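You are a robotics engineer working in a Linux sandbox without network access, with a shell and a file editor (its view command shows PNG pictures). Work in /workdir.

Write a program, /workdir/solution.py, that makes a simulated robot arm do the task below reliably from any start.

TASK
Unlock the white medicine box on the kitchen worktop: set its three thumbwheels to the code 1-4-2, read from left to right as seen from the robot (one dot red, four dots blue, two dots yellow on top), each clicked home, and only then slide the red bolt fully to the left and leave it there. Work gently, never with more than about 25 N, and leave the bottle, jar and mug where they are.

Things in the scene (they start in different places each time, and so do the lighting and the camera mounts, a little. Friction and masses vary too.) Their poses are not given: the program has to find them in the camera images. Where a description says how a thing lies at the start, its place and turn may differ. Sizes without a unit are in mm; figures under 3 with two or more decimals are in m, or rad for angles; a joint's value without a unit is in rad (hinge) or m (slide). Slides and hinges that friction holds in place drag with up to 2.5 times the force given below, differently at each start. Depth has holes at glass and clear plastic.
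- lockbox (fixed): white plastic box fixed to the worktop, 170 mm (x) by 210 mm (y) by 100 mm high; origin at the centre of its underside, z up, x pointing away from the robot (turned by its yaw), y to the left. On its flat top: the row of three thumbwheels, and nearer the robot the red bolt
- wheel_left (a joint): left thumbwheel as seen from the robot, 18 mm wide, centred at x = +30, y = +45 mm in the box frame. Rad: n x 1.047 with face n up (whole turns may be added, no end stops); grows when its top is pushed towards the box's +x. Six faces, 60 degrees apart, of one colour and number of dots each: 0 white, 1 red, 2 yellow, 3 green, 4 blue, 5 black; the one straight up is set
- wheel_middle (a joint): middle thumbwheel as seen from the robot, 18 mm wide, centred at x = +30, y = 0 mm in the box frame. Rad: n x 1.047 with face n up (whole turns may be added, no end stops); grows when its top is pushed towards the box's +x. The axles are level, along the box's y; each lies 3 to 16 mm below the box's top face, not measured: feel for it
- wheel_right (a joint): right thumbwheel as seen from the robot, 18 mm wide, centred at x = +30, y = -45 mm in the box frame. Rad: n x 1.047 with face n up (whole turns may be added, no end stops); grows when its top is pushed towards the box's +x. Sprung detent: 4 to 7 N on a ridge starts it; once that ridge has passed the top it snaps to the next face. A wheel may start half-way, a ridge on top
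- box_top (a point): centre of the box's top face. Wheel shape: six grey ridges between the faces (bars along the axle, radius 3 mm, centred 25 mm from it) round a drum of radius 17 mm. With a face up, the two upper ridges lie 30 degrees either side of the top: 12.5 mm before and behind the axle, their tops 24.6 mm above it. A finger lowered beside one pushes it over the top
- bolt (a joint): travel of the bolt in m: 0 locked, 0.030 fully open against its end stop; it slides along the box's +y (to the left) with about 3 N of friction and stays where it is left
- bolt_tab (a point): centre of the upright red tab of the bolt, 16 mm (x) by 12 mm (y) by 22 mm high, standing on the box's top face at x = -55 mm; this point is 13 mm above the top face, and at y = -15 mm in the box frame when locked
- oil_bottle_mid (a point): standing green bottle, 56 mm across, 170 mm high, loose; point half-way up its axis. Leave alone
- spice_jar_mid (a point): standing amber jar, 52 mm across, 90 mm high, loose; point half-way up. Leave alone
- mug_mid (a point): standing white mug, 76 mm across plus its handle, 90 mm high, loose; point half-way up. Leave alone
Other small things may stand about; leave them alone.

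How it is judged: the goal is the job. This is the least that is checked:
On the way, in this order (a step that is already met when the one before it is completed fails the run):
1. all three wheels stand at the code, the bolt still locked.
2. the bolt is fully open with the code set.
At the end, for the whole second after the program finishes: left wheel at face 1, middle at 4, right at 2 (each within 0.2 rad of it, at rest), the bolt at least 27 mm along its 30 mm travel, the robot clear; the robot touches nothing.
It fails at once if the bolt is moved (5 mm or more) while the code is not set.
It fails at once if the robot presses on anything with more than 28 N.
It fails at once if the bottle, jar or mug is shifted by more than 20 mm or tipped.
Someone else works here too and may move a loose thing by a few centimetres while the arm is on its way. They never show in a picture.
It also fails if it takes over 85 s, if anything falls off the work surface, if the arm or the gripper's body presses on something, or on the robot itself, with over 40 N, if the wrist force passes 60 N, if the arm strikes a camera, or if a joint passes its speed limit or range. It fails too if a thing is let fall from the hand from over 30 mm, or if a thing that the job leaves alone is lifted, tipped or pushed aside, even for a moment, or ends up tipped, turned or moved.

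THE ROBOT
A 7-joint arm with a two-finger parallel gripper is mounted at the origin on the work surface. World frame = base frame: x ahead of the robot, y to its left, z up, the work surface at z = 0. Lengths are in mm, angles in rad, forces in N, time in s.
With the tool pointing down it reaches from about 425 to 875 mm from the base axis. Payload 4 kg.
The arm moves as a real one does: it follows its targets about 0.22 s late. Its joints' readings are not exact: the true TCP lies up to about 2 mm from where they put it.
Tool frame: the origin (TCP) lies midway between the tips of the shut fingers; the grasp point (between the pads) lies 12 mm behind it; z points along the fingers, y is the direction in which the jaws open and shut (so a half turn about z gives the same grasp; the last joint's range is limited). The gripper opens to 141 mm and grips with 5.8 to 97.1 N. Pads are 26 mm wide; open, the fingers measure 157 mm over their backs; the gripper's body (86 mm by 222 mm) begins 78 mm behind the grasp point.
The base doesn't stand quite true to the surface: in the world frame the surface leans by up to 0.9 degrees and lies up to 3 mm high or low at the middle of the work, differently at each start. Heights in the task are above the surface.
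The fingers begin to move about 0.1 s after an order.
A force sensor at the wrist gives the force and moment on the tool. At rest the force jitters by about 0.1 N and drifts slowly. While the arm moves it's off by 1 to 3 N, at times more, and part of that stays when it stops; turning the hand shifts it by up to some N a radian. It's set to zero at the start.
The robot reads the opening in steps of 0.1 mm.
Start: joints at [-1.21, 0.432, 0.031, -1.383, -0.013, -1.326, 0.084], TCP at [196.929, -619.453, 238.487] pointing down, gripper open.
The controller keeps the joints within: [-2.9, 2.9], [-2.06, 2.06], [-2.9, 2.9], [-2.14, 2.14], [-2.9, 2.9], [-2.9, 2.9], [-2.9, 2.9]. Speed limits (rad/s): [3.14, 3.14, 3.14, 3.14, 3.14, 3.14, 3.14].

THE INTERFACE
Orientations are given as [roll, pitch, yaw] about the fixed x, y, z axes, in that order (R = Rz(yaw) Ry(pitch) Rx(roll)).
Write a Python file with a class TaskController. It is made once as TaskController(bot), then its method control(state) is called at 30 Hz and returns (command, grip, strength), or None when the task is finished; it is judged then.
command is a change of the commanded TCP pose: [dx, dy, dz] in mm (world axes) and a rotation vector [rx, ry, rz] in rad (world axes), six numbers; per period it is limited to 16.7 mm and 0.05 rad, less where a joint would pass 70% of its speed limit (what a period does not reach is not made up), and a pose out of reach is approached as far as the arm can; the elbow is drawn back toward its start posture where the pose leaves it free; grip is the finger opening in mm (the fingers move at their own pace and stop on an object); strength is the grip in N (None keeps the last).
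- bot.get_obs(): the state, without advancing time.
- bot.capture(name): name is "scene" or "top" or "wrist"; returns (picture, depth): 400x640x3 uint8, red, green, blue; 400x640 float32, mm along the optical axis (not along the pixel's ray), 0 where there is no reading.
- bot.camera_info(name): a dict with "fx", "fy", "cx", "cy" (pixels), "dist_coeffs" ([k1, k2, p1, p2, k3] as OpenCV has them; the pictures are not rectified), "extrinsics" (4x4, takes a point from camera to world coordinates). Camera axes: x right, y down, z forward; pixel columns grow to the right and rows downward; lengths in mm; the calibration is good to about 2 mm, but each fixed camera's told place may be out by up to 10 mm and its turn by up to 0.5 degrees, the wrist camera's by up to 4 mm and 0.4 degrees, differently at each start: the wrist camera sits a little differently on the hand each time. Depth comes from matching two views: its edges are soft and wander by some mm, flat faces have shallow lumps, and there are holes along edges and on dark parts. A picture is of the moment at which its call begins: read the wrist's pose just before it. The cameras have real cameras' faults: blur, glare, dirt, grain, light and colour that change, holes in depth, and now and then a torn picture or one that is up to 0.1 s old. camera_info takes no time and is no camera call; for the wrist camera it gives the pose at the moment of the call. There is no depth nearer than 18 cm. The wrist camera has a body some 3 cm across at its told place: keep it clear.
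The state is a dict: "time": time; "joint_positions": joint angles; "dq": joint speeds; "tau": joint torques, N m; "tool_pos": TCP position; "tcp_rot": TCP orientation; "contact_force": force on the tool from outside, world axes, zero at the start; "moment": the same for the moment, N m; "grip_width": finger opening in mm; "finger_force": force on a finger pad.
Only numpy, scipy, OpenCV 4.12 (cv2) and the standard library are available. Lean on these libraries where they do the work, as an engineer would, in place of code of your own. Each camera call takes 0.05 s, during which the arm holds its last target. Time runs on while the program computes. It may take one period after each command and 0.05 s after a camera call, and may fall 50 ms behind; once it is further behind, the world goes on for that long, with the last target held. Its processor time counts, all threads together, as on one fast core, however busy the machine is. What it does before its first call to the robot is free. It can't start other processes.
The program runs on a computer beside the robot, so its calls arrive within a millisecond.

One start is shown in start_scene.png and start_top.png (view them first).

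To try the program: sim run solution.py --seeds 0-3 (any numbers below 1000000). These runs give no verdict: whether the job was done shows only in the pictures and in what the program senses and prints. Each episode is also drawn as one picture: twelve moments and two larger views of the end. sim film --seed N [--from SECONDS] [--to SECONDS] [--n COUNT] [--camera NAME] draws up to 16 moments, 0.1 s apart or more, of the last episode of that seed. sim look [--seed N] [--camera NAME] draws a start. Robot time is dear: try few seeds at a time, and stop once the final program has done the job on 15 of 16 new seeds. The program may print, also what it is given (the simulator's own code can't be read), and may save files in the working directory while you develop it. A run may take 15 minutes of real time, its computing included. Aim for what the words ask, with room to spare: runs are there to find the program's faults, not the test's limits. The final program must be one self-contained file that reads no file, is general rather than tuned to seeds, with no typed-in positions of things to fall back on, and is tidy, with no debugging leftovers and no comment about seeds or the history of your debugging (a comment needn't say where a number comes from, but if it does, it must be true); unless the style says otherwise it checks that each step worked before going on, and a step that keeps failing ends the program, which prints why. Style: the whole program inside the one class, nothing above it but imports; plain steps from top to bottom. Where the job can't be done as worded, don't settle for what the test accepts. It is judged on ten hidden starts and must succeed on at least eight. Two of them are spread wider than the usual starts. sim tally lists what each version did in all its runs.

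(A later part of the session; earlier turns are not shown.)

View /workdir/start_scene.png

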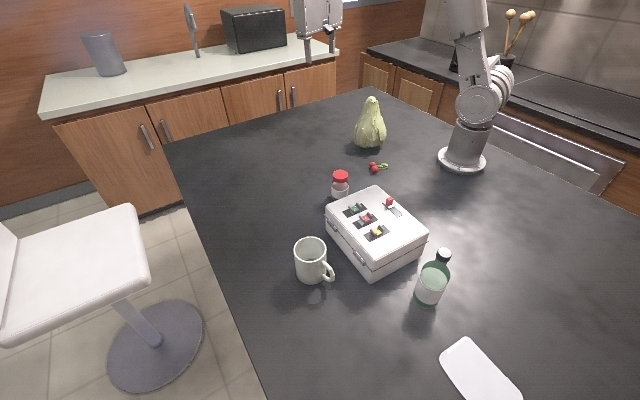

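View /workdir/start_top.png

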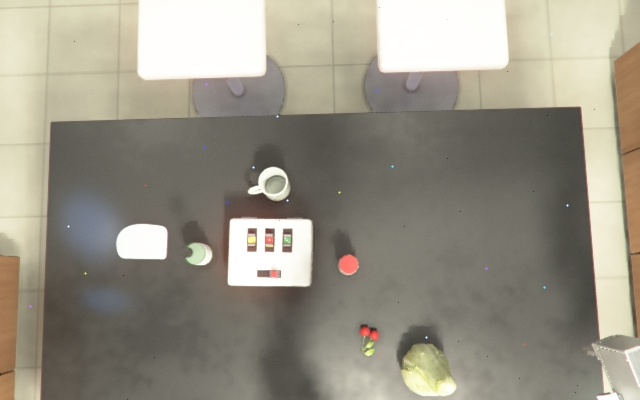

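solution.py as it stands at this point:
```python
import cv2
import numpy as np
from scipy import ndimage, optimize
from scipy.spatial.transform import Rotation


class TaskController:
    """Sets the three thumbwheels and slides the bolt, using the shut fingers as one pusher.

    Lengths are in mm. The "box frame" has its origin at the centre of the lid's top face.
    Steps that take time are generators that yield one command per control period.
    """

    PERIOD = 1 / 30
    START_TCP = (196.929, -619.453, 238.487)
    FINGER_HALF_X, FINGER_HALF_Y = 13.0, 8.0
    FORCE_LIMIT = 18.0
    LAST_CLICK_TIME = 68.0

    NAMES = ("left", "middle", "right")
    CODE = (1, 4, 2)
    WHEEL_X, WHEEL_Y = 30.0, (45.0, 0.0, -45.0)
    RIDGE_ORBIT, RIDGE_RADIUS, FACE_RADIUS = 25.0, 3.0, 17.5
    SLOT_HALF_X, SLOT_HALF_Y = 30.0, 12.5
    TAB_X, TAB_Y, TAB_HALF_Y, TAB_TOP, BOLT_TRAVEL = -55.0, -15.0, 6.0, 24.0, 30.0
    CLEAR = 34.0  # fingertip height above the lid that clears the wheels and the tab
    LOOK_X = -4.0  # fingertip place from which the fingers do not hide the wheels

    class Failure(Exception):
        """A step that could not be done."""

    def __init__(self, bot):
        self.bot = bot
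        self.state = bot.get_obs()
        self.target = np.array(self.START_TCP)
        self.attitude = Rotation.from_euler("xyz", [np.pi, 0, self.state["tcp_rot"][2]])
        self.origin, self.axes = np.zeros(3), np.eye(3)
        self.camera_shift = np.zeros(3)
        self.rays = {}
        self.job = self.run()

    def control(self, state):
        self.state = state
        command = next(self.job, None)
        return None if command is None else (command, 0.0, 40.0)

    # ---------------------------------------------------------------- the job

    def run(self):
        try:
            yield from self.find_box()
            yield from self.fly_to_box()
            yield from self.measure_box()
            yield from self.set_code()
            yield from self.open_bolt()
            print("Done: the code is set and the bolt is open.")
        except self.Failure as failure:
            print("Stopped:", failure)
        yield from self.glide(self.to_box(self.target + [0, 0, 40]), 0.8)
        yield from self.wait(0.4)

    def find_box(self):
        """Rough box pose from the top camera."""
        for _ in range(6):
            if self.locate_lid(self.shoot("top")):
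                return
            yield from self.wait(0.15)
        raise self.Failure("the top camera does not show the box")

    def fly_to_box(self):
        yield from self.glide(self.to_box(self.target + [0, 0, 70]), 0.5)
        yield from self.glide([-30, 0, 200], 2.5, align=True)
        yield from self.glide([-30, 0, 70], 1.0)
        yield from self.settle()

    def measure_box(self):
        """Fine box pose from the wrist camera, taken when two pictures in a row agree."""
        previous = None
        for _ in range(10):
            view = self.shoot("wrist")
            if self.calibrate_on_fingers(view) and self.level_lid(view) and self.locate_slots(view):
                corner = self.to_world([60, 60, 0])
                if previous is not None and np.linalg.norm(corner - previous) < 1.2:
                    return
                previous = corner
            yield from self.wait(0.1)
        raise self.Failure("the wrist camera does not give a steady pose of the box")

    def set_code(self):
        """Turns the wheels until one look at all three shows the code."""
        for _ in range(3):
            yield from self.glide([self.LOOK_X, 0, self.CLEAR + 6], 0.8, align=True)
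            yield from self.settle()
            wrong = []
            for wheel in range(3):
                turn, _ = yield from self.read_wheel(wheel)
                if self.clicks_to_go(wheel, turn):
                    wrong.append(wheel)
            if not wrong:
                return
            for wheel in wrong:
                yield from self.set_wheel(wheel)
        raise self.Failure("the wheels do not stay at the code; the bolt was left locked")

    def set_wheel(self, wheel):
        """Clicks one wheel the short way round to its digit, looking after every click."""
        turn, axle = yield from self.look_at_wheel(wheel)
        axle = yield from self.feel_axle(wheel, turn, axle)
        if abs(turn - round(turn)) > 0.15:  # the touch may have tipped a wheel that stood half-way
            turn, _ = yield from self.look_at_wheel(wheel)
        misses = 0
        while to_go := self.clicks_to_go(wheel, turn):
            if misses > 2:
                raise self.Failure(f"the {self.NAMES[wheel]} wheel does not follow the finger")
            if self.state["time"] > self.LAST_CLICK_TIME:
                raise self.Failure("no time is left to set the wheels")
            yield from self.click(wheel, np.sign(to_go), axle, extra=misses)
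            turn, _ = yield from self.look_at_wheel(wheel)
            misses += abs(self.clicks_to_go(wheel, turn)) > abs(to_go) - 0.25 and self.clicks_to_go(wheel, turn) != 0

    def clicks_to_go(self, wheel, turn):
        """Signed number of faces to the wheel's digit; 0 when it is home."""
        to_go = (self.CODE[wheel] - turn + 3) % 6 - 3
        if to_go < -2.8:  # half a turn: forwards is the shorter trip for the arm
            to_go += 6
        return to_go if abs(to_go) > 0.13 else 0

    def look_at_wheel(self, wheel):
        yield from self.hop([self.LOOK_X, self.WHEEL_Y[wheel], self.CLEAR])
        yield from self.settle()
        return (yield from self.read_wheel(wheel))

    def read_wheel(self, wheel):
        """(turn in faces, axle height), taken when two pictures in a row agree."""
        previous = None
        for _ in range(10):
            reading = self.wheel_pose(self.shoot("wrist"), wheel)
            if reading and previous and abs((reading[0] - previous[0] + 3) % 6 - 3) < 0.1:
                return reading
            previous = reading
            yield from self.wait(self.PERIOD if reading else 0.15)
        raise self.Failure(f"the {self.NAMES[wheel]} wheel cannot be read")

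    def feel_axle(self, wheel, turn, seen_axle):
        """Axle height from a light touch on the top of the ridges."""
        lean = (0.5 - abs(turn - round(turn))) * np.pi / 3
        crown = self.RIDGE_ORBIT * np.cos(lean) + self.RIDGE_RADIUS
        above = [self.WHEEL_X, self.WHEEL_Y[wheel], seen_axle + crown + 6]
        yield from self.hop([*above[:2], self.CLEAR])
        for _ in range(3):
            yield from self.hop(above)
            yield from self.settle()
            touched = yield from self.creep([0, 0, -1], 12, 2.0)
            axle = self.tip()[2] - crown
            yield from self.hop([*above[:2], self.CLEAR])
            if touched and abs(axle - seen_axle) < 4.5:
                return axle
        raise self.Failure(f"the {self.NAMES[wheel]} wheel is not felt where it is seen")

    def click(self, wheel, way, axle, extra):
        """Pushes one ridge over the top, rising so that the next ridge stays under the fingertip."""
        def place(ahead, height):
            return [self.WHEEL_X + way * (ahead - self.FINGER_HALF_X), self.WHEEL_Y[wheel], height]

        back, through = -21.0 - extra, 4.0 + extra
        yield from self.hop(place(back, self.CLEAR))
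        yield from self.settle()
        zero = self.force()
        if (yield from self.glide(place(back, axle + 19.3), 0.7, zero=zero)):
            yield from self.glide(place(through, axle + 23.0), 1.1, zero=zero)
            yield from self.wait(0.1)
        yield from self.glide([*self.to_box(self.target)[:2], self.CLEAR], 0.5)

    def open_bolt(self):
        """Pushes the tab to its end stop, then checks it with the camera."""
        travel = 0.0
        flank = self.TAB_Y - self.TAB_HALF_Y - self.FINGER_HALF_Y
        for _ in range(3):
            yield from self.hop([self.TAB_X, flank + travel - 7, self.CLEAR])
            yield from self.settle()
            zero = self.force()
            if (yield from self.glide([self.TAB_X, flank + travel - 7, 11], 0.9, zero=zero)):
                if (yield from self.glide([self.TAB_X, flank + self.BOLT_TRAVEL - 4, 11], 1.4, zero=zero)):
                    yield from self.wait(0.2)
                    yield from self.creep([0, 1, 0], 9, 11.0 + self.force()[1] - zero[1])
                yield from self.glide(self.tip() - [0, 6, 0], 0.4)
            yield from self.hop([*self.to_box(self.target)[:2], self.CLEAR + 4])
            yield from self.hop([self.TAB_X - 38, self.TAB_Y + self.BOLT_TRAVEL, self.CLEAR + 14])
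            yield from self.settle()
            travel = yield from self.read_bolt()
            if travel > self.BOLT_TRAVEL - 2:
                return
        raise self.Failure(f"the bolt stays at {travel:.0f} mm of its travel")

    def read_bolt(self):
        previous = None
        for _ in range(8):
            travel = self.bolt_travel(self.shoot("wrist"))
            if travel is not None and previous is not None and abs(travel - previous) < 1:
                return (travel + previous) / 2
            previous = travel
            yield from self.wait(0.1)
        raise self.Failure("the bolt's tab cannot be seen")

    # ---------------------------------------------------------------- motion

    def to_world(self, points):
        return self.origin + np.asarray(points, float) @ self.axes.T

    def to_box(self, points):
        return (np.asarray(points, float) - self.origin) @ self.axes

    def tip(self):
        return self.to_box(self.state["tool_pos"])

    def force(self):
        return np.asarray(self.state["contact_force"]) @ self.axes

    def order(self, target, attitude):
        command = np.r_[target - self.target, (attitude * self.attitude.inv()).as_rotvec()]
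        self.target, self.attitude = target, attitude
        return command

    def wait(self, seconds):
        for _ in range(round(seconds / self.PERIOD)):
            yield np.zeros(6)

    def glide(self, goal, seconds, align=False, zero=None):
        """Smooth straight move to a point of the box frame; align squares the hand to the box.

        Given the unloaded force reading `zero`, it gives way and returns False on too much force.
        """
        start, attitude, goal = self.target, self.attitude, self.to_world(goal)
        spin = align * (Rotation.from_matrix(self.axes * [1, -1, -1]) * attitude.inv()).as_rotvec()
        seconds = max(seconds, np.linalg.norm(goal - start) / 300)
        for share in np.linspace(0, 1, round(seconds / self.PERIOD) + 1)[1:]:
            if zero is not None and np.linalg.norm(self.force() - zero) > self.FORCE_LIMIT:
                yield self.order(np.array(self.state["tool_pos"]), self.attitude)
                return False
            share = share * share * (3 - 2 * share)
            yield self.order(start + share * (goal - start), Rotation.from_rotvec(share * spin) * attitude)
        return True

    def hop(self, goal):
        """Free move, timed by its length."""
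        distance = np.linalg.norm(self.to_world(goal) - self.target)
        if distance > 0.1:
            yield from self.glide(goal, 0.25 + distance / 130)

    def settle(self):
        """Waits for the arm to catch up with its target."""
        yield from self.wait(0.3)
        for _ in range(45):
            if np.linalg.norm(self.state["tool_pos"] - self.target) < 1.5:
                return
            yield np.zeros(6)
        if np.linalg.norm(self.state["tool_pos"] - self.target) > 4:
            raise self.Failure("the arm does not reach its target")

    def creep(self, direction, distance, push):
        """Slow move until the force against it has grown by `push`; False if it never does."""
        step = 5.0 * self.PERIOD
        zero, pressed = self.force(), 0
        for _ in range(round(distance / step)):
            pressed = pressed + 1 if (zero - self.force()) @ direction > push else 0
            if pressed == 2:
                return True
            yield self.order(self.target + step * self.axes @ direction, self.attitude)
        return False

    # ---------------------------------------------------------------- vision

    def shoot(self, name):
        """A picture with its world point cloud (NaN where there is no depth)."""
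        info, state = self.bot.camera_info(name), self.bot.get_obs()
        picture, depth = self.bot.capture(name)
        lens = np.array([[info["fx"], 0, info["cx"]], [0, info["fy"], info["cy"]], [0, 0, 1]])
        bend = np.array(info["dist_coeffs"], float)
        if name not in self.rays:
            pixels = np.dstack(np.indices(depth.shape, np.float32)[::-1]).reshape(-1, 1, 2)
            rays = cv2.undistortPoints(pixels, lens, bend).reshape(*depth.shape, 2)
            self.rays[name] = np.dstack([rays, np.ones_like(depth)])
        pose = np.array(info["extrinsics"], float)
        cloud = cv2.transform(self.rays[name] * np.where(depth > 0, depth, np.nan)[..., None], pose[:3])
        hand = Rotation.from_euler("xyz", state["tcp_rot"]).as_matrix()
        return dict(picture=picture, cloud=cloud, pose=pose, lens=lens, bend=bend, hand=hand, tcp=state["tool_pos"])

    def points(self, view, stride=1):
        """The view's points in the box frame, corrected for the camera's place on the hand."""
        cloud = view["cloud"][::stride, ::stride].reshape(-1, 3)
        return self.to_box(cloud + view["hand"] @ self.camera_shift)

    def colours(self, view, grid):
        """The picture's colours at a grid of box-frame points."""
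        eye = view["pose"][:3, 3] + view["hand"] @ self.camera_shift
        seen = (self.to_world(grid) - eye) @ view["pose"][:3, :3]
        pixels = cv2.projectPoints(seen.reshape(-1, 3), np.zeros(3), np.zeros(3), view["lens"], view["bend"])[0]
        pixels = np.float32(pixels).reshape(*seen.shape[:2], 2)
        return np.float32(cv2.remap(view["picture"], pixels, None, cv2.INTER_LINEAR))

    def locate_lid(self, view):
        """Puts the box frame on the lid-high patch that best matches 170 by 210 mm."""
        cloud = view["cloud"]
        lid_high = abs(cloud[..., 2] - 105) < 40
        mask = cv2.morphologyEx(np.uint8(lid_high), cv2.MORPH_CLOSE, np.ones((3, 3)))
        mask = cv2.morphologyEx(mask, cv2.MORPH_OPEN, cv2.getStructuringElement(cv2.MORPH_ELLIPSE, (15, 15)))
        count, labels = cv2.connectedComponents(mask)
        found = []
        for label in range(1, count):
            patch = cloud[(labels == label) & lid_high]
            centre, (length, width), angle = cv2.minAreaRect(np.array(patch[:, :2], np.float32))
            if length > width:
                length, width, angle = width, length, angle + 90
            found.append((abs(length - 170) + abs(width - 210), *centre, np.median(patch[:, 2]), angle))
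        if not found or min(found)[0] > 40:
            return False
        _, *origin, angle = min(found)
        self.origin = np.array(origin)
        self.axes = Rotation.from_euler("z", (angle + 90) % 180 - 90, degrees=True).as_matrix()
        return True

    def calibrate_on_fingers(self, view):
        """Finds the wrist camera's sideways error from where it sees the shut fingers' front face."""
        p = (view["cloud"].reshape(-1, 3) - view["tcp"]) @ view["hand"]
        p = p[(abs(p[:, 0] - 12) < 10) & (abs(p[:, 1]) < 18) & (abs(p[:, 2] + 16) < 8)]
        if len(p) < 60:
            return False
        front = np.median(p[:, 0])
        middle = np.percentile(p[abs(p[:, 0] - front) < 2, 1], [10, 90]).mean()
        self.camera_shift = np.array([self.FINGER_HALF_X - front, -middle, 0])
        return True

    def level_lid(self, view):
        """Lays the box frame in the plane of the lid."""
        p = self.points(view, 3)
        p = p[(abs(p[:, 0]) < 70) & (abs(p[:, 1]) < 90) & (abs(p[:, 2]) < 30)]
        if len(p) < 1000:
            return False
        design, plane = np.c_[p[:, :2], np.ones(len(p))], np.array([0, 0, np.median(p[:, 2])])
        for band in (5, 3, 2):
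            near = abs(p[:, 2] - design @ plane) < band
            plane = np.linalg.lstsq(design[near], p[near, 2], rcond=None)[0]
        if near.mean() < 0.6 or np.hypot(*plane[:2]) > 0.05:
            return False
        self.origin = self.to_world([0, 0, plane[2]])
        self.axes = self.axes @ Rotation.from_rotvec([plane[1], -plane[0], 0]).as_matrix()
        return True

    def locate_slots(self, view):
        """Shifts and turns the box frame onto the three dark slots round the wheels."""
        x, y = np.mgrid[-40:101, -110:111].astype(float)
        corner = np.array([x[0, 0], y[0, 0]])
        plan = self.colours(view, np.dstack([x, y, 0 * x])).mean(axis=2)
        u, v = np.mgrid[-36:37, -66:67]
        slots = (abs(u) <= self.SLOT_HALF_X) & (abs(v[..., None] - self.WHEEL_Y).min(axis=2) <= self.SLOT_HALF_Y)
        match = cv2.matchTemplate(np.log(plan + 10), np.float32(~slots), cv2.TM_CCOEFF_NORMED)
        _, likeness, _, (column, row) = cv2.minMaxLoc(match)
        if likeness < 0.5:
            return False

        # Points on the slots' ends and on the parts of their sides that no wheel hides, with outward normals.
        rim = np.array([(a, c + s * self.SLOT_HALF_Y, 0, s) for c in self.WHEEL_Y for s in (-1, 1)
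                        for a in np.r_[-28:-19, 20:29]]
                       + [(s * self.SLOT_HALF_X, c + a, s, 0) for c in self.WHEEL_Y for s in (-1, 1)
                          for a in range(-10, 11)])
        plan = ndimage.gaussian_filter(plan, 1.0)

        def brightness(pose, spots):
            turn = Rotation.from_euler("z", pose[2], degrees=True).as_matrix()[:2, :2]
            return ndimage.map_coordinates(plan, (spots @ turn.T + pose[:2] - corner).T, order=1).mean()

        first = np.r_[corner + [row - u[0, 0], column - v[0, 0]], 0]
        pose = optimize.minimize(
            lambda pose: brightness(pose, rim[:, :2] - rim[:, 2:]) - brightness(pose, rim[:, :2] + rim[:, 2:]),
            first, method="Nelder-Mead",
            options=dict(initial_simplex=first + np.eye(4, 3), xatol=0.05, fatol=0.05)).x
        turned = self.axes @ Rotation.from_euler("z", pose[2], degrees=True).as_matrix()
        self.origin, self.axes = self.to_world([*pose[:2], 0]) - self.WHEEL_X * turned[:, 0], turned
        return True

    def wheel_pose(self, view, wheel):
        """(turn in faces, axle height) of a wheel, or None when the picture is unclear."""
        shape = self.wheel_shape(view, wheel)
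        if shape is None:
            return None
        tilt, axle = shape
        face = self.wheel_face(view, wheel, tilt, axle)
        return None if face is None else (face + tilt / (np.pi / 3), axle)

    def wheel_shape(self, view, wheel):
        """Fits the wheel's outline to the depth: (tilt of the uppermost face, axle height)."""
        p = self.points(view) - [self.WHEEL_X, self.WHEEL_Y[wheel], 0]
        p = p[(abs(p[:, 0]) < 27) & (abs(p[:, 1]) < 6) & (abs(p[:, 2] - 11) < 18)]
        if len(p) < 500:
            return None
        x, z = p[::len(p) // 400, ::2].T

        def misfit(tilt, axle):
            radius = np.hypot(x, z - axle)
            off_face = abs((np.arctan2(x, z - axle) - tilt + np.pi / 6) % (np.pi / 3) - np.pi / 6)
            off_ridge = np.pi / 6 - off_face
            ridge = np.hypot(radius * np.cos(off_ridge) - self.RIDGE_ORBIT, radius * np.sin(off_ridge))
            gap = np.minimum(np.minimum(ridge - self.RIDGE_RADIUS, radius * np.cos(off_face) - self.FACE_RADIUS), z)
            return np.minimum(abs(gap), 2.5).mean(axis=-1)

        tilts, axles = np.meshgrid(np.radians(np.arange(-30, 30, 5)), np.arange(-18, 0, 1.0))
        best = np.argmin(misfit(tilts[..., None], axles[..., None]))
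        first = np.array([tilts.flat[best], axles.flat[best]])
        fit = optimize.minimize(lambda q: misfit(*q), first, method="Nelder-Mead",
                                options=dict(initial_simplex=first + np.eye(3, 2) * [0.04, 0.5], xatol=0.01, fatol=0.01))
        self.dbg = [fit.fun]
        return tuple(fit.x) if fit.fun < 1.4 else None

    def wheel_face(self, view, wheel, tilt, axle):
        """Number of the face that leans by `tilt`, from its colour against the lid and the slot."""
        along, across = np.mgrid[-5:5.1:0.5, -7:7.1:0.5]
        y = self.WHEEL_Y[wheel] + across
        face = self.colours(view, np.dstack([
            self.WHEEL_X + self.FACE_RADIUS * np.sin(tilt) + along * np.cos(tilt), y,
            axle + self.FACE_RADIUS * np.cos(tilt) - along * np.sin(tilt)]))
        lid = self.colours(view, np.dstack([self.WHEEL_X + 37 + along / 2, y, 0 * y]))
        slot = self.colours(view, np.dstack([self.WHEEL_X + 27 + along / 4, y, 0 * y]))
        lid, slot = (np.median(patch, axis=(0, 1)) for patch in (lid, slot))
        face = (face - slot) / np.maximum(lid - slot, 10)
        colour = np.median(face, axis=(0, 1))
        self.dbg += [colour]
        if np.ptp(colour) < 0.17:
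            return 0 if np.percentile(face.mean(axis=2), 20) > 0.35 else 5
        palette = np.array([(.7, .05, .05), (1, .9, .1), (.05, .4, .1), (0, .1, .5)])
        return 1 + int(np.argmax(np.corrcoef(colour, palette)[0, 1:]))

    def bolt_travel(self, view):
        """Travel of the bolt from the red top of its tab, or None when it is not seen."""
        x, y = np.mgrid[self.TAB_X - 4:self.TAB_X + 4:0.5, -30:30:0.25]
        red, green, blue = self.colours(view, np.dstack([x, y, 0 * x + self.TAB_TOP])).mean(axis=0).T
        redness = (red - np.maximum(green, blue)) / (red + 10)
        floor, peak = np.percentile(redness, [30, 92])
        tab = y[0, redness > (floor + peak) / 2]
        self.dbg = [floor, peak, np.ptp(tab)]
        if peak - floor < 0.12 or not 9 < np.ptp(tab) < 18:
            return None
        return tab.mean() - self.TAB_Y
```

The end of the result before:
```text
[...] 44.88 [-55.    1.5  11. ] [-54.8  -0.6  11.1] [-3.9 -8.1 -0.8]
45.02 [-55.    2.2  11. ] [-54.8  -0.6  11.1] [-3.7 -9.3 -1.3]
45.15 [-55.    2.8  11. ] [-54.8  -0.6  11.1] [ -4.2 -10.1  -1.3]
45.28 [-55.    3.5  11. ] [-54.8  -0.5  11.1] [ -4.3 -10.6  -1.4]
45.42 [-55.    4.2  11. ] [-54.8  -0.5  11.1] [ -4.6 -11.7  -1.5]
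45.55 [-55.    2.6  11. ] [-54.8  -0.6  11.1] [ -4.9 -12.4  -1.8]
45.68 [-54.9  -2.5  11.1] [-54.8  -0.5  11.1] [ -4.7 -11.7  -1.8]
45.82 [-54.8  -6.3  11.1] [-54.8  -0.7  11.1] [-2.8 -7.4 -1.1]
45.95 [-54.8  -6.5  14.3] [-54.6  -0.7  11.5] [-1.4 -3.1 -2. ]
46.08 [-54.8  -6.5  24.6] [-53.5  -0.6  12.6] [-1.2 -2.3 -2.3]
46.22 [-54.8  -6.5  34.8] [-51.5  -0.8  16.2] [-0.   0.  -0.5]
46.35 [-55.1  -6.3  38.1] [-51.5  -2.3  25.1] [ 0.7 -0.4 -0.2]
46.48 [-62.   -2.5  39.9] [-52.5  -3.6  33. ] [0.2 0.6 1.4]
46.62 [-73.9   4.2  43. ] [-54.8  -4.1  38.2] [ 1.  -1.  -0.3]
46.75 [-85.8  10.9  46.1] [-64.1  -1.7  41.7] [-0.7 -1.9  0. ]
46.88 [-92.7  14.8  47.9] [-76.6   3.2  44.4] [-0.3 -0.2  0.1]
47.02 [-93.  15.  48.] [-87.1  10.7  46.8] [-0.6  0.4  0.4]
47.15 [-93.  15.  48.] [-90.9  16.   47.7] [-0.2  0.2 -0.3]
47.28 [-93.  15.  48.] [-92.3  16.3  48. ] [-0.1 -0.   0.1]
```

```bash
cd /workdir; python3 - <<'E'
s=open('solution.py').read()
def rep(a,b,new):
    global s
    i=s.index(a); j=s.index(b,i); s=s[:i]+new+s[j:]
rep('''            wrong = []''','''        raise self.Failure("the wheels do not stay''','''            readings = []
            for wheel in range(3):
                readings.append((yield from self.read_wheel(wheel)))
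            wrong = [wheel for wheel in range(3) if self.clicks_to_go(wheel, readings[wheel][0])]
            if not wrong:
                return
            for wheel in wrong:
                yield from self.set_wheel(wheel, *readings[wheel])
''')
rep('    def set_wheel','    def clicks_to_go','''    def set_wheel(self, wheel, turn, seen_axle):
        """Clicks one wheel the short way round to its digit, looking after every click."""
        axle = yield from self.feel_axle(wheel, turn, seen_axle)
        if abs(turn - round(turn)) > self.HOME:  # the touch may have tipped a wheel that stood half-way
            turn = yield from self.look_at_wheel(wheel)
        misses = 0
        while to_go := self.clicks_to_go(wheel, turn):
            if misses > 2:
                raise self.Failure(f"the {self.NAMES[wheel]} wheel does not follow the finger")
            if self.state["time"] > self.LAST_CLICK_TIME:
                raise self.Failure("no time is left to set the wheels")
            yield from self.click(wheel, np.sign(to_go), axle, extra=misses)
            turn = yield from self.look_at_wheel(wheel)
            if abs(self.clicks_to_go(wheel, turn)) > abs(to_go) - self.HOME:
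                misses += 1

''')
s=s.replace("abs(to_go) > 0.13","abs(to_go) > self.HOME")
s=s.replace('''        return (yield from self.read_wheel(wheel))
''','''        turn, _ = yield from self.read_wheel(wheel)
        return turn
''')
s=s.replace('''    CODE = (1, 4, 2)
''','''    CODE = (1, 4, 2)
    HOME = 0.1  # a wheel within this share of a face counts as clicked home
''')
rep('    def click(','    def read_bolt','''    def click(self, wheel, way, axle, extra):
        """Pushes one ridge over the top, with `extra` mm more stroke at either end.

        The fingertip rises with the ridge, so it does not rub, and stays above the ridge that follows.
        """
        # The finger's leading face ahead of the axle, and its tip above the axle.
        stroke = [(-21 - extra, 19.0), (-15.5, 19.0), (-11, 21.0), (-6, 22.4), (4 + extra, 23.2)]
        path = [[self.WHEEL_X + way * (ahead - self.FINGER_HALF_X), self.WHEEL_Y[wheel], max(axle + above, 4)]
                for ahead, above in stroke]
        yield from self.hop([*path[0][:2], self.CLEAR])
        yield from self.settle()
        zero = self.force()
        if (yield from self.glide(path[0], 0.7, zero=zero)):
            yield from self.glide(path[1:], 1.1, zero=zero)
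            yield from self.wait(0.1)
        yield from self.lift()

    def open_bolt(self):
        """Pushes the tab until the end stop is felt, then checks it with the camera."""
        travel = 0.0
        flank = self.TAB_Y - self.TAB_HALF_Y - self.FINGER_HALF_Y
        for _ in range(3):
            beside = [self.TAB_X, flank + travel - 7, 12]
            nearly_open = [self.TAB_X, flank + self.BOLT_TRAVEL - 2, 12]
            yield from self.hop([*beside[:2], self.CLEAR])
            yield from self.settle()
            zero = self.force()
            if (yield from self.glide(beside, 0.8, zero=zero)):
                if (yield from self.glide(nearly_open, 1.4, zero=zero)):
                    yield from self.creep([0, 1, 0], 20, 11.0, zero)
                yield from self.glide(self.tip() - [0, 7, 0], 0.3)
                yield from self.wait(0.3)
            yield from self.lift()
            yield from self.hop([self.TAB_X - 22, self.TAB_Y + self.BOLT_TRAVEL, self.CLEAR + 10])
            yield from self.settle()
            travel = yield from self.read_bolt()
            if travel > self.BOLT_TRAVEL - 2:
                return
        raise self.Failure(f"the bolt stays at {travel:.0f} mm of its travel")

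''')
rep('    def glide','    def hop','''    def glide(self, path, seconds, align=False, zero=None):
        """Smooth move to a point, or through a list of points, of the box frame.

        `align` squares the hand to the box on the way. Given the unloaded force reading `zero`,
        the arm gives way on too much force, and the result is False.
        """
        path = np.vstack([self.target, self.to_world(path)])
        lengths = np.r_[0, np.linalg.norm(np.diff(path, axis=0), axis=1).cumsum()]
        attitude = self.attitude
        spin = align * (Rotation.from_matrix(self.axes * [1, -1, -1]) * attitude.inv()).as_rotvec()
        periods = round(max(seconds, lengths[-1] / self.TOP_SPEED) / self.PERIOD)
        for share in np.linspace(0, 1, periods + 1)[1:]:
            if zero is not None and np.linalg.norm(self.force() - zero) > self.FORCE_LIMIT:
                yield self.order(np.array(self.state["tool_pos"]), self.attitude)
                return False
            share = share * share * (3 - 2 * share)
            target = np.array([np.interp(share * lengths[-1], lengths, axis) for axis in path.T])
            yield self.order(target, Rotation.from_rotvec(share * spin) * attitude)
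        return True

    def lift(self):
        """Straight up, clear of everything on the lid."""
        yield from self.glide([*self.to_box(self.target)[:2], self.CLEAR], 0.45)

''')
rep('    def creep','            pressed = pressed','''    def creep(self, direction, distance, push, zero):
        """Slow move until the force against it is `push` more than `zero`; False if it never is."""
        step, pressed = 6.0 * self.PERIOD, 0
        for _ in range(round(distance / step)):
''')
s=s.replace("self.creep([0, 0, -1], 12, 2.0)","self.creep([0, 0, -1], 12, 2.0, self.force())")
s=s.replace('''            axle = self.tip()[2] - crown
            yield from self.hop([*above[:2], self.CLEAR])''','''            axle = self.tip()[2] - crown
            yield from self.lift()''')
s=s.replace("    FORCE_LIMIT = 18.0\n","    TOP_SPEED = 300.0  # mean speed of a move, mm/s\n    FORCE_LIMIT = 18.0\n")
open('solution.py','w').write(s)
E
(cat solution.py devtail.py; echo VERBOSE=0) > dev.py; sim run dev.py --seeds 2-7
```

```text
seed 2: ran (46.48 s, 0.06 s of it while the program computed)
  peaks (forces smoothed over 0.04 s; joint_speed as a share of its limit): {'wrist_N': 12.33, 'joint_speed': 0.19}
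  printed:
    feel w0 seen -13.8 felt-seen 1.3 F 6.0
      click w0 -1 extra 0 contact a=-14.4 h=16.9 hmin 16.1 Fx 2.3 Fz 3.0 |F| 3.0
      click w0 -1 extra 0 contact a=-14.4 h=17.0 hmin 16.1 Fx 3.0 Fz 1.9 |F| 3.9
    feel w1 seen -9.1 felt-seen 1.4 F 5.4
      click w1 +1 extra 0 contact a=-15.2 h=19.3 hmin 17.6 Fx 5.3 Fz 4.1 |F| 6.7
    feel w2 seen -10.8 felt-seen 1.2 F 4.7
      click w2 +1 extra 0 contact a=-15.0 h=19.3 hmin 17.6 Fx 5.6 Fz 4.7 |F| 7.3
      click w2 +1 extra 0 contact a=-14.6 h=19.6 hmin 17.6 Fx 5.2 Fz 5.3 |F| 7.4
     w0=2.99 w1=3.01 w2=0.01 w0=2.00 w0=0.99 w1=4.00 w2=1.01 w2=2.00 w0=1.00 w1=4.00 w2=2.01
    bolt 30.1 maxy 0.9 F 12.5
    Done: the code is set and the bolt is open.
    d/r_1799216892990.pkl origin [615.54 -37.85  99.61] yaw [ 0.43 -0.32  1.51] shift [ 3.95 -0.18  0.  ] shots 27
seed 3: ran (47.15 s)
  peaks (forces smoothed over 0.04 s; joint_speed as a share of its limit): {'wrist_N': 12.69, 'joint_speed': 0.18}
  printed:
    feel w0 seen -10.1 felt-seen -1.4 F 6.3
      click w0 +1 extra 0 contact a=-14.9 h=19.3 hmin 17.7 Fx 5.6 Fz 5.3 |F| 7.7
      click w0 +1 extra 0 contact a=-14.5 h=19.5 hmin 17.8 Fx 5.3 Fz 4.4 |F| 6.9
    feel w1 seen -11.4 felt-seen -1.2 F 5.5
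      click w1 -1 extra 0 contact a=-14.0 h=17.9 hmin 16.5 Fx 2.2 Fz 2.4 |F| 3.0
      click w1 -1 extra 0 contact a=-15.0 h=16.8 hmin 16.5 Fx 2.9 Fz 1.9 |F| 3.9
    feel w2 seen -6.8 felt-seen -1.0 F 5.6
      click w2 -1 extra 0 contact a=-14.7 h=17.3 hmin 16.4 Fx 2.6 Fz 2.7 |F| 3.4
     w0=5.01 w1=0.01 w2=3.00 w0=0.02 w0=1.01 w1=5.00 w1=4.02 w2=2.00 w0=1.02 w1=4.01 w2=1.99
    bolt 29.6 maxy 0.4 F 12.6
    Done: the code is set and the bolt is open.
    d/r_1799216892995.pkl origin [550.48  13.78  99.8 ] yaw [ 0.29 -0.91  7.67] shift [0.94 0.24 0.  ] shots 27
seed 4: ran (52.87 s, 0.08 s of it while the program computed)
  peaks (forces smoothed over 0.04 s; joint_speed as a share of its limit): {'wrist_N': 12.67, 'joint_speed': 0.21}
  printed:
    feel w0 seen -6.0 felt-seen 3.3 F 7.0
      click w0 -1 extra 0 contact a=-15.3 h=17.1 hmin 16.6 Fx 2.6 Fz 2.6 |F| 3.2
      click w0 -1 extra 0 contact a=-14.8 h=17.6 hmin 16.5 Fx 2.1 Fz 2.5 |F| 3.3
    feel w1 seen -4.7 felt-seen 3.3 F 5.7
      click w1 +1 extra 0 contact a=-14.5 h=19.5 hmin 17.6 Fx 5.2 Fz 4.7 |F| 7.0
      click w1 +1 extra 0 contact a=-14.4 h=19.5 hmin 17.6 Fx 5.1 Fz 4.9 |F| 7.1
      click w1 +1 extra 0 contact a=-14.5 h=19.5 hmin 17.6 Fx 5.2 Fz 5.0 |F| 7.3
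    feel w2 seen -3.4 felt-seen 3.1 F 6.9
      click w2 +1 extra 0 contact a=-14.6 h=19.5 hmin 17.6 Fx 5.3 Fz 5.9 |F| 8.0
      click w2 +1 extra 0 contact a=-14.6 h=19.5 hmin 17.6 Fx 5.5 Fz 5.3 |F| 7.7
     w0=3.01 w1=1.00 w2=0.01 w0=2.01 w0=1.01 w1=2.01 w1=3.01 w1=4.00 w2=1.01 w2=2.01 w0=1.01 w1=4.01 w2=2.01
    bolt 29.8 maxy 0.2 F 12.8
    Done: the code is set and the bolt is open.
    d/r_1799216907044.pkl origin [522.48  33.18 101.45] yaw [-0.07  0.46  0.41] shift [-0.05  0.24  0.  ] shots 31
seed 5: ran (42.86 s, 0.06 s of it while the program computed)
  peaks (forces smoothed over 0.04 s; joint_speed as a share of its limit): {'wrist_N': 12.17, 'joint_speed': 0.21}
  printed:
    feel w0 seen -11.0 felt-seen 1.4 F 5.8
      click w0 -1 extra 0 contact a=-14.8 h=16.3 hmin 15.9 Fx 3.2 Fz 2.4 |F| 3.9
    feel w1 seen -8.0 felt-seen 1.5 F 6.0
      click w1 +1 extra 0 contact a=-14.6 h=19.5 hmin 17.5 Fx 5.0 Fz 3.0 |F| 5.6
      click w1 +1 extra 0 contact a=-15.1 h=19.2 hmin 17.6 Fx 4.8 Fz 2.1 |F| 4.8
    feel w2 seen -4.9 felt-seen 1.5 F 6.2
      click w2 -1 extra 0 contact a=-15.0 h=16.4 hmin 15.8 Fx 3.4 Fz 3.0 |F| 4.0
     w0=2.00 w1=2.00 w2=3.00 w0=0.99 w1=2.99 w1=4.00 w2=2.00 w0=1.01 w1=4.00 w2=2.00
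    bolt 29.3 maxy -0.4 F 12.2
    Done: the code is set and the bolt is open.
    d/r_1799216888670.pkl origin [622.21  39.97 100.4 ] yaw [ 0.7  -0.21  3.53] shift [-2.15 -1.13  0.  ] shots 26
seed 6: ran (58.08 s, 0.06 s of it while the program computed)
  peaks (forces smoothed over 0.04 s; joint_speed as a share of its limit): {'wrist_N': 13.89, 'joint_speed': 0.17}
  printed:
    feel w0 seen -7.2 felt-seen -2.1 F 5.7
      click w0 +1 extra 0 contact a=-14.7 h=19.4 hmin 17.7 Fx 4.5 Fz 5.6 |F| 7.3
      click w0 +1 extra 0 contact a=-14.9 h=19.4 hmin 17.7 Fx 4.3 Fz 4.7 |F| 6.5
      click w0 +1 extra 0 contact a=-14.9 h=19.5 hmin 17.8 Fx 5.9 Fz 5.6 |F| 8.3
    feel w1 seen -15.5 felt-seen -1.8 F 6.4
      click w1 +1 extra 0 contact a=-15.3 h=20.6 hmin 20.1 Fx 8.2 Fz 9.4 |F| 12.7
      click w1 +1 extra 0 contact a=-19.7 h=20.1 hmin 20.1 Fx 8.5 Fz 8.8 |F| 12.0
      click w1 +1 extra 0 contact a=-15.3 h=20.6 hmin 20.1 Fx 8.5 Fz 9.5 |F| 12.9
    feel w2 seen -5.3 felt-seen -1.9 F 6.1
      click w2 -1 extra 0 contact a=-14.7 h=17.9 hmin 16.6 Fx 3.4 Fz 2.2 |F| 4.1
      click w2 -1 extra 0 contact a=-15.0 h=17.3 hmin 16.5 Fx 2.7 Fz 1.9 |F| 3.9
     w0=3.99 w1=1.00 w2=4.00 w0=4.99 w0=-0.00 w0=1.00 w1=2.00 w1=3.00 w1=4.00 w2=3.01 w2=2.01 w0=0.99 w1=4.00 w2=2.00
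    bolt 29.3 maxy 0.1 F 13.5
    Done: the code is set and the bolt is open.
    d/r_1799216999164.pkl origin [513.9  -94.9  106.13] yaw [0.29 0.6  7.62] shift [ 1.33 -0.73  0.  ] shots 33
seed 7: ran (58.28 s, 0.07 s of it while the program computed)
  peaks (forces smoothed over 0.04 s; joint_speed as a share of its limit): {'wrist_N': 12.55, 'joint_speed': 0.21}
  printed:
    feel w0 seen -16.0 felt-seen -1.6 F 6.9
      click w0 +1 extra 0 contact a=-14.3 h=21.0 hmin 20.3 Fx 8.3 Fz 10.3 |F| 13.2
      click w0 +1 extra 0 contact a=-14.3 h=21.0 hmin 20.2 Fx 7.1 Fz 7.8 |F| 10.7
      click w0 +1 extra 0 contact a=-13.8 h=21.1 hmin 20.3 Fx 8.0 Fz 8.1 |F| 11.4
    feel w1 seen -12.0 felt-seen -1.6 F 5.2
      click w1 +1 extra 0 contact a=-14.4 h=19.7 hmin 17.7 Fx 5.6 Fz 5.9 |F| 8.2
      click w1 +1 extra 0 contact a=-14.4 h=19.7 hmin 17.7 Fx 5.8 Fz 5.5 |F| 8.0
      click w1 +1 extra 0 contact a=-14.4 h=19.7 hmin 17.7 Fx 6.2 Fz 5.8 |F| 8.5
    feel w2 seen -9.6 felt-seen -1.2 F 5.6
      click w2 -1 extra 0 contact a=-15.3 h=16.8 hmin 16.4 Fx 3.5 Fz 2.0 |F| 4.2
      click w2 -1 extra 0 contact a=-15.3 h=16.8 hmin 16.4 Fx 2.3 Fz 1.4 |F| 4.5
     w0=4.04 w1=1.03 w2=4.02 w0=5.03 w0=0.04 w0=1.04 w1=2.03 w1=3.02 w1=4.02 w2=3.01 w2=2.02 w0=1.04 w1=4.02 w2=2.01
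    bolt 29.8 maxy 0.6 F 12.7
    Done: the code is set and the bolt is open.
    d/r_1799217001602.pkl origin [554.43 156.52 105.87] yaw [ 0.62 -0.33  3.29] shift [1.4  1.21 0.  ] shots 33
seed 2 drawn, picture: /workdir/pics/film_17_2.png
seed 3 drawn, picture: /workdir/pics/film_17_3.png
seed 4 drawn, picture: /workdir/pics/film_17_4.png
seed 5 drawn, picture: /workdir/pics/film_17_5.png
seed 6 drawn, picture: /workdir/pics/film_17_6.png
seed 7 drawn, picture: /workdir/pics/film_17_7.png
6 run
```

```bash
cd /workdir; cat > t2.py <<'E'
import pickle,glob,numpy as np,time,sys
from solution import *
np.set_printoptions(precision=2,suppress=True,linewidth=200)
class B:
    def get_obs(s): return s.p[4]
    def camera_info(s,n): return s.p[1]
    def capture(s,n): return s.p[2:4]
D=[]
for f in sorted(glob.glob('d/r_*.pkl')):
    r=pickle.load(open(f,'rb')); b=B(); b.p=r['shots'][0]
    c=TaskController(b); c.origin,c.axes,c.camera_shift=r['origin'],r['axes'],r['shift']
    v=c.shoot('top'); p=c.to_box(v['cloud'].reshape(-1,3)); w=v['cloud'].reshape(-1,3)
    m=(w[:,2]>180)&(w[:,1]>-480)&(w[:,0]>120)&(w[:,0]<900)
    if m.any(): print('tall: max z',np.sort(w[m,2])[-3:].min(),'nearest',np.sort(np.hypot(p[m,0],p[m,1]))[:5].max())
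    for e in r['ev']:
        if e[0]!='wheel' or e[3] is None: continue
        b.p=r['shots'][e[1]]; v=c.shoot('wrist'); w=e[2]; turn,axle=e[3]; face=round(turn)%6; tilt=(turn-round(turn))*np.pi/3
        al,ac=np.mgrid[-9:9.1:.5,-11:11.1:.5]
        P=c.colours(v,np.dstack([30+17.5*np.sin(tilt)+al*np.cos(tilt),c.WHEEL_Y[w]+ac,axle+17.5*np.cos(tilt)-al*np.sin(tilt)]))
        D.append((face,P,f))
rows=[]
for k in range(6):
    L=[d[1] for d in D if d[0]==k]; print(k,len(L)); L=[np.mean(L,0)]+[L[int(i)] for i in np.linspace(0,len(L)-1,17)]
    rows.append(np.hstack([np.pad(x,((1,1),(1,1),(0,0))) for x in L]))
cv2.imwrite('d/a.png',cv2.resize(np.uint8(np.vstack(rows))[:,:,::-1],None,fx=2.3,fy=2.3))
E
python3 t2.py
```

View /workdir/d/a.png

```text
tall: max z 185.6747 nearest 484.915185900379
tall: max z 186.82349 nearest 415.54992816186785
tall: max z 184.93129 nearest 483.9434264114904
tall: max z 184.37004 nearest 484.38194426133634
tall: max z 184.78076 nearest 468.80316096066434
tall: max z 194.66315 nearest 369.75712726498085
0 18
1 46
2 52
3 32
4 46
5 12
```

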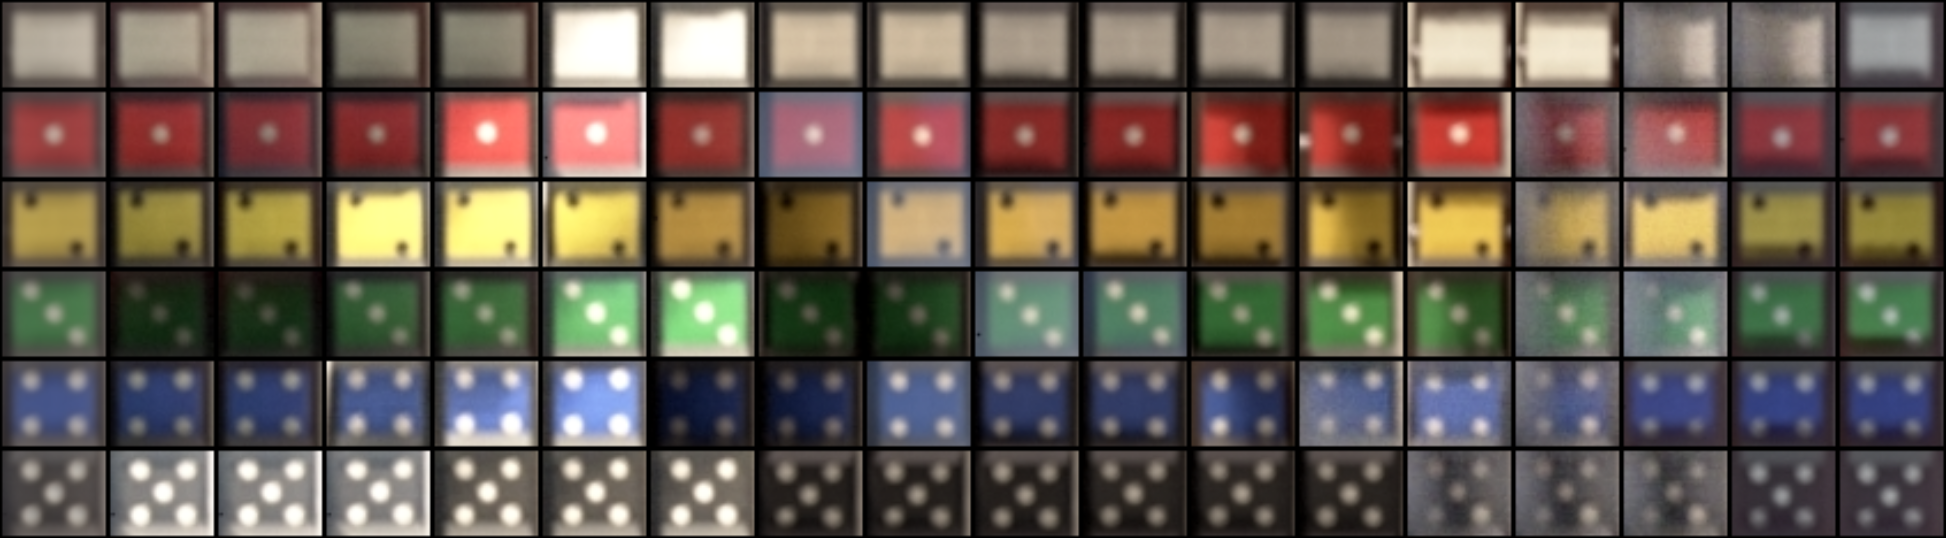

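```bash
cd /workdir; python3 - <<'E'
s=open('solution.py').read()
def rep(a,b,new):
    global s
    i=s.index(a); j=s.index(b,i); s=s[:i]+new+s[j:]
rep('    def wheel_face','    def bolt_travel','''    def wheel_face(self, view, wheel, tilt, axle):
        """Number of the face that leans by `tilt`, from its colour and dots; None when in doubt."""
        # Nine small cells, laid out as on a die; the four between the corners never hold a dot.
        steps = np.add.outer([5, 0, -5], np.linspace(-1, 1, 5)).ravel()
        along, across = np.meshgrid(steps, steps, indexing="ij")
        y = self.WHEEL_Y[wheel] + across
        face = self.colours(view, np.dstack([
            self.WHEEL_X + self.FACE_RADIUS * np.sin(tilt) + along * np.cos(tilt), y,
            axle + self.FACE_RADIUS * np.cos(tilt) - along * np.sin(tilt)]))
        lid = self.colours(view, np.dstack([self.WHEEL_X + 37 + along / 2, y, 0 * y]))
        slot = self.colours(view, np.dstack([self.WHEEL_X + 27 + along / 4, y, 0 * y]))
        lid, slot = np.median(lid, axis=(0, 1)), np.median(slot, axis=(0, 1))
        cells = (face.reshape(3, 5, 3, 5, 3).mean(axis=(1, 3)).reshape(9, 3) - slot) / np.maximum(lid - slot, 10)
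        ground = np.median(cells[1::2], axis=0)
        seen = self.face_features(ground, (cells[::2] - ground).mean(axis=1))
        errors = np.array([np.linalg.norm(seen - self.face_features(np.array(colour), np.array(dots)))
                           for colour, dots in self.FACES])
        best, second = np.argsort(errors)[:2]
        self.dbg += [ground, (cells[::2] - ground).mean(axis=1), errors[best], errors[best] / errors[second]]
        return int(best) if errors[best] < 0.75 * errors[second] else None

    @staticmethod
    def face_features(colour, dots):
        """Unit vector of hue, brightness and dot contrast, which does not depend on the light's strength."""
        features = np.r_[2 * (colour - colour.mean()), colour.mean(), dots]
        return features / (np.linalg.norm(features) + 1e-6)

''')
s=s.replace('''    SLOT_HALF_X''','''    # Per face: colour (slot 0, lid 1) and contrast of its dots at far left, far right, centre, near left, near right.
    FACES = (((1.0, 1.0, 1.0), (0, 0, 0, 0, 0)),
             ((0.8, 0.1, 0.1), (0, 0, 0.5, 0, 0)),
             ((1.0, 0.9, 0.2), (-0.4, 0, 0, 0, -0.4)),
             ((0.1, 0.5, 0.2), (0.5, 0, 0.5, 0, 0.5)),
             ((0.1, 0.2, 0.7), (0.5, 0.5, 0, 0.5, 0.5)),
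             ((0.1, 0.1, 0.1), (0.7, 0.7, 0.7, 0.7, 0.7)))
    SLOT_HALF_X''',1)
s=s.replace('''        tilt, axle = shape
''','''        tilt, axle = shape
        if tilt < -0.3:  # half-way: the ridge hides part of the near face, so read the far one
            tilt += np.pi / 3
''')
open('solution.py','w').write(s)
E
cat > t3.py <<'E'
import pickle,glob,numpy as np,time,sys
from solution import *
np.set_printoptions(precision=2,suppress=True,linewidth=200)
class B:
    def get_obs(s): return s.p[4]
    def camera_info(s,n): return s.p[1]
    def capture(s,n): return s.p[2:4]
D=[]
for f in sorted(glob.glob('d/r_*.pkl')):
    r=pickle.load(open(f,'rb')); b=B(); b.p=r['shots'][0]
    c=TaskController(b); c.origin,c.axes,c.camera_shift=r['origin'],r['axes'],r['shift']
    for e in r['ev']:
        if e[0]!='wheel': continue
        b.p=r['shots'][e[1]]; v=c.shoot('wrist'); q=c.wheel_pose(v,e[2])
        if q is None or e[3] is None or abs((q[0]-e[3][0]+3)%6-3)>.1: print('DIFF',f,e,q,c.dbg)
        else: D.append((round(e[3][0])%6,*c.dbg))
for k in range(6):
    L=[d for d in D if d[0]==k]
    print(k,len(L),'fit',max(d[1] for d in L).round(2),np.mean([d[2] for d in L],0),np.mean([d[3] for d in L],0),'err',np.sort([d[4] for d in L])[-3:],'ratio',np.sort([d[5] for d in L])[-3:])
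E
python3 t3.py
```

```text
0 18 fit 0.84 [0.81 0.82 0.82] [-0.02 -0.1   0.07 -0.01 -0.07] err [0.48 0.61 0.66] ratio [0.48 0.6  0.66]
1 46 fit 0.86 [0.58 0.02 0.04] [-0.02 -0.02  0.5   0.01 -0.02] err [0.4  0.46 0.51] ratio [0.37 0.44 0.5 ]
2 52 fit 0.85 [0.74 0.65 0.17] [-0.38 -0.03  0.05 -0.01 -0.41] err [0.43 0.43 0.46] ratio [0.44 0.47 0.48]
3 32 fit 0.84 [0.03 0.4  0.13] [ 0.43 -0.03  0.5   0.01  0.4 ] err [0.44 0.44 0.49] ratio [0.5  0.51 0.53]
4 46 fit 0.81 [-0.01  0.15  0.54] [0.42 0.39 0.04 0.47 0.41] err [0.4  0.41 0.42] ratio [0.52 0.52 0.52]
5 12 fit 0.83 [-0.04 -0.01  0.02] [0.69 0.6  0.71 0.69 0.66] err [0.28 0.37 0.39] ratio [0.34 0.55 0.59]
```

```bash
cd /workdir; python3 - <<'E'
import re
s=open('solution.py').read()
def rep(a,b,new):
    global s
    i=s.index(a); j=s.index(b,i); s=s[:i]+new+s[j:]
def sub(a,b):
    global s
    assert a in s,a
    s=s.replace(a,b)
rep('    FACES = (','    SLOT_HALF_X','''    FACES = (((0.8, 0.8, 0.8), (0, 0, 0, 0, 0)),
             ((0.6, 0.0, 0.05), (0, 0, 0.5, 0, 0)),
             ((0.75, 0.65, 0.15), (-0.4, 0, 0, 0, -0.4)),
             ((0.05, 0.4, 0.15), (0.45, 0, 0.45, 0, 0.45)),
             ((0.0, 0.15, 0.55), (0.45, 0.45, 0, 0.45, 0.45)),
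             ((0.0, 0.0, 0.0), (0.7, 0.7, 0.7, 0.7, 0.7)))
''')
sub("HOME = 0.1 ","HOME = 0.15 ")
rep('    def fly_to_box','    def set_code','''    def fly_to_box(self):
        """Swings round the base, high above the worktop and clear of the arm's inner limit."""
        yield from self.glide(self.to_box(self.target + [0, 0, 70]), 0.5)
        ends = np.array([self.target, self.to_world([-30, 0, 200])])
        polar = np.c_[np.hypot(ends[:, 0], ends[:, 1]), np.arctan2(ends[:, 1], ends[:, 0]), ends[:, 2]]
        radius, bearing, height = np.linspace(*polar, 20)[1:].T
        arc = np.c_[radius * np.cos(bearing), radius * np.sin(bearing), height]
        yield from self.glide(self.to_box(arc), 2.5, align=True)

    def measure_box(self):
        """Fine box pose from the wrist camera, taken when two pictures agree."""
        for stand in ([-30, 0, 70], [-30, 25, 100], [-15, -25, 80]):
            yield from self.glide(stand, 1.0)
            yield from self.settle()
            previous = None
            for _ in range(5):
                view = self.shoot("wrist")
                if self.calibrate_on_fingers(view) and self.level_lid(view) and self.locate_slots(view):
                    marks = self.to_world([[self.WHEEL_X, y, 0] for y in self.WHEEL_Y])
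                    if previous is not None and abs(marks - previous).max() < 1:
                        return
                    previous = marks
                yield from self.wait(0.1)
        raise self.Failure("the wrist camera does not give a steady pose of the box")

''')
rep('    def read_wheel','    def click(','''    def read_wheel(self, wheel):
        """(turn in faces, axle height), taken when two pictures in a row agree."""
        for aside in (0, 25, -25):
            if aside:  # another viewpoint moves the wheel out of glare or of dirt on the lens
                yield from self.hop([self.LOOK_X - 10, self.WHEEL_Y[wheel] + aside, self.CLEAR + 15])
                yield from self.settle()
            previous = None
            for _ in range(4):
                reading = self.wheel_pose(self.shoot("wrist"), wheel)
                if reading and previous and abs((reading[0] - previous[0] + 3) % 6 - 3) < 0.1:
                    return reading
                previous = reading
                yield from self.wait(self.PERIOD if reading else 0.1)
        raise self.Failure(f"the {self.NAMES[wheel]} wheel cannot be read")

    def feel_height(self, wheel, turn, axle):
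        """Touches the top of the wheel lightly, and moves the box frame to the height that is felt."""
        lean = (0.5 - abs(turn - round(turn))) * np.pi / 3
        crown = axle + self.RIDGE_ORBIT * np.cos(lean) + self.RIDGE_RADIUS
        spot = [self.WHEEL_X, self.WHEEL_Y[wheel]]
        yield from self.hop([*spot, self.CLEAR])
        for _ in range(3):
            yield from self.hop([*spot, crown + 7])
            yield from self.settle()
            touched = yield from self.creep([0, 0, -1], 16, 2.0, self.force())
            error = self.tip()[2] - crown
            resting = self.force()[2]
            yield from self.lift()
            yield from self.wait(0.1)
            if touched and abs(error) < 6.5:
                self.origin = self.to_world([0, 0, error])
                self.camera_shift[2] -= error
                return
        raise self.Failure(f"the {self.NAMES[wheel]} wheel is not felt where it is seen")

'''.replace("            resting = self.force()[2]\n","").replace("            yield from self.wait(0.1)\n            if touched","            if touched"))
sub("def set_wheel(self, wheel, turn, seen_axle)","def set_wheel(self, wheel, turn, axle)")
sub("axle = yield from self.feel_axle(wheel, turn, seen_axle)","yield from self.feel_height(wheel, turn, axle)")
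sub("max(axle + above, 4)","max(axle + above, 3.5)")
sub("self.TAB_X - 22","self.TAB_X - 18")
rep('    def settle','    def creep','''    def settle(self):
        """Waits for the arm to reach its target; orders the rest again if part of a move was dropped."""
        goal = self.target
        for _ in range(3):
            yield from self.wait(0.3)
            for tolerance in np.linspace(1.5, 2.5, 35):
                if np.linalg.norm(self.state["tool_pos"] - goal) < tolerance:
                    return
                yield np.zeros(6)
            self.target = np.array(self.state["tool_pos"])
            self.attitude = Rotation.from_euler("xyz", self.state["tcp_rot"])
            yield from self.glide(self.to_box(goal), 0.6, align=True)
        raise self.Failure("the arm does not reach its target")

''')
rep('        mask = cv2.morphologyEx(np.uint8(lid_high)','        count, labels','''        mask = cv2.morphologyEx(np.uint8(lid_high), cv2.MORPH_CLOSE, np.ones((3, 3)))
        mask = np.uint8(ndimage.binary_fill_holes(mask))
        # Opening with a disc wider than the mug drops the loose things, also those right beside the box.
        mask = cv2.morphologyEx(mask, cv2.MORPH_OPEN, cv2.getStructuringElement(cv2.MORPH_ELLIPSE, (37, 37)))
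''')
sub('''            patch = cloud[(labels == label) & lid_high]
''','''            patch = cloud[(labels == label) & lid_high]
            if len(patch) < 1000:
                continue
''')
sub("self.camera_shift = np.array([self.FINGER_HALF_X - front, -middle, 0])","self.camera_shift[:2] = self.FINGER_HALF_X - front, -middle")
sub('''        self.dbg = [floor, peak, np.ptp(tab)]
        if peak - floor < 0.12 or not 9''','''        if peak - floor < 0.12 or not 9''')
open('sol_dbg.py','w').write(s)
s=re.sub(r' *self\.dbg.*\n','',s)
open('solution.py','w').write(s)
d=open('devtail.py').read()
i=d.index('    def feel_axle'); j=d.index('    def click')
d=d[:i]+'''    def feel_height(s,w,t,a):
        s.tag='feel'; n=len(s.log); z=s.camera_shift[2]; yield from super().feel_height(w,t,a); s.tag=''
        F=np.array([l[4] for l in s.log[n:]]); print('feel w%d turn %.2f seen %.1f corr %.1f F %.1f'%(w,t,a,z-s.camera_shift[2],np.linalg.norm(F-F[0],axis=1).max()))
'''+d[j:]
open('devtail.py','w').write(d)
E
sed -i 's/^from solution/from sol_dbg/' t3.py; python3 t3.py
cat > t4.py <<'E'
import pickle,glob,numpy as np,time,sys
from solution import *
np.set_printoptions(precision=1,suppress=True,linewidth=200)
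class B:
    def get_obs(s): return s.p[4]
    def camera_info(s,n): return s.p[1]
    def capture(s,n): return s.p[2:4]
for f in sorted(glob.glob('d/r_*.pkl')):
    r=pickle.load(open(f,'rb')); b=B(); b.p=r['shots'][0]
    c=TaskController(b); t=time.time(); ok=c.locate_lid(c.shoot('top')); t=time.time()-t
    e=c.origin-r['origin']; a=Rotation.from_matrix(c.axes.T@r['axes']).as_euler('xyz',True)[2]
    b.p=r['shots'][1]; v=c.shoot('wrist'); p=(v["cloud"].reshape(-1, 3) - v["tcp"]) @ v["hand"]
    n=((abs(p[:, 0] - 12) < 10) & (abs(p[:, 1]) < 18) & (abs(p[:, 2] + 16) < 8)).sum()
    T=[l for l in r['log']]
    print(f,ok,e,'%.1f %.2f'%(a,t),'fingerpts',n,'first ev',r['ev'][0][1])
E
python3 t4.py
```

```text
0 18 fit 0.84 [0.81 0.82 0.82] [-0.02 -0.1   0.07 -0.01 -0.07] err [0.48 0.61 0.66] ratio [0.48 0.58 0.64]
1 46 fit 0.86 [0.58 0.02 0.04] [-0.02 -0.02  0.5   0.01 -0.02] err [0.37 0.44 0.5 ] ratio [0.36 0.41 0.47]
2 52 fit 0.85 [0.74 0.65 0.17] [-0.38 -0.03  0.05 -0.01 -0.41] err [0.41 0.41 0.45] ratio [0.41 0.44 0.47]
3 32 fit 0.84 [0.03 0.4  0.13] [ 0.43 -0.03  0.5   0.01  0.4 ] err [0.44 0.44 0.49] ratio [0.48 0.49 0.53]
4 46 fit 0.81 [-0.01  0.15  0.54] [0.42 0.39 0.04 0.47 0.41] err [0.38 0.4  0.4 ] ratio [0.48 0.49 0.49]
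5 12 fit 0.83 [-0.04 -0.01  0.02] [0.69 0.6  0.71 0.69 0.66] err [0.25 0.39 0.42] ratio [0.32 0.6  0.63]
d/r_1799216685088.pkl True [-6.  15.2 -4.8] 0.4 0.07 fingerpts 378 first ev 3
d/r_1799216694686.pkl True [ 7.3  3.1 -2.6] 2.8 0.07 fingerpts 387 first ev 3
d/r_1799216888670.pkl False [-622.2  -40.  -100.4] 3.5 0.07 fingerpts 347 first ev 3
d/r_1799216892990.pkl True [13.8  1.9  5.4] 0.3 0.06 fingerpts 389 first ev 3
d/r_1799216892995.pkl True [ 2.9 -6.9  1.4] -0.9 0.07 fingerpts 385 first ev 3
d/r_1799216907044.pkl True [-5.3  1.6 -7.8] 1.5 0.06 fingerpts 364 first ev 3
d/r_1799216999164.pkl True [-1.  -6.1 -1.8] -0.3 0.05 fingerpts 362 first ev 3
d/r_1799217001602.pkl True [ 1.5 -1.2 -6.2] 1.6 0.06 fingerpts 341 first ev 3
```

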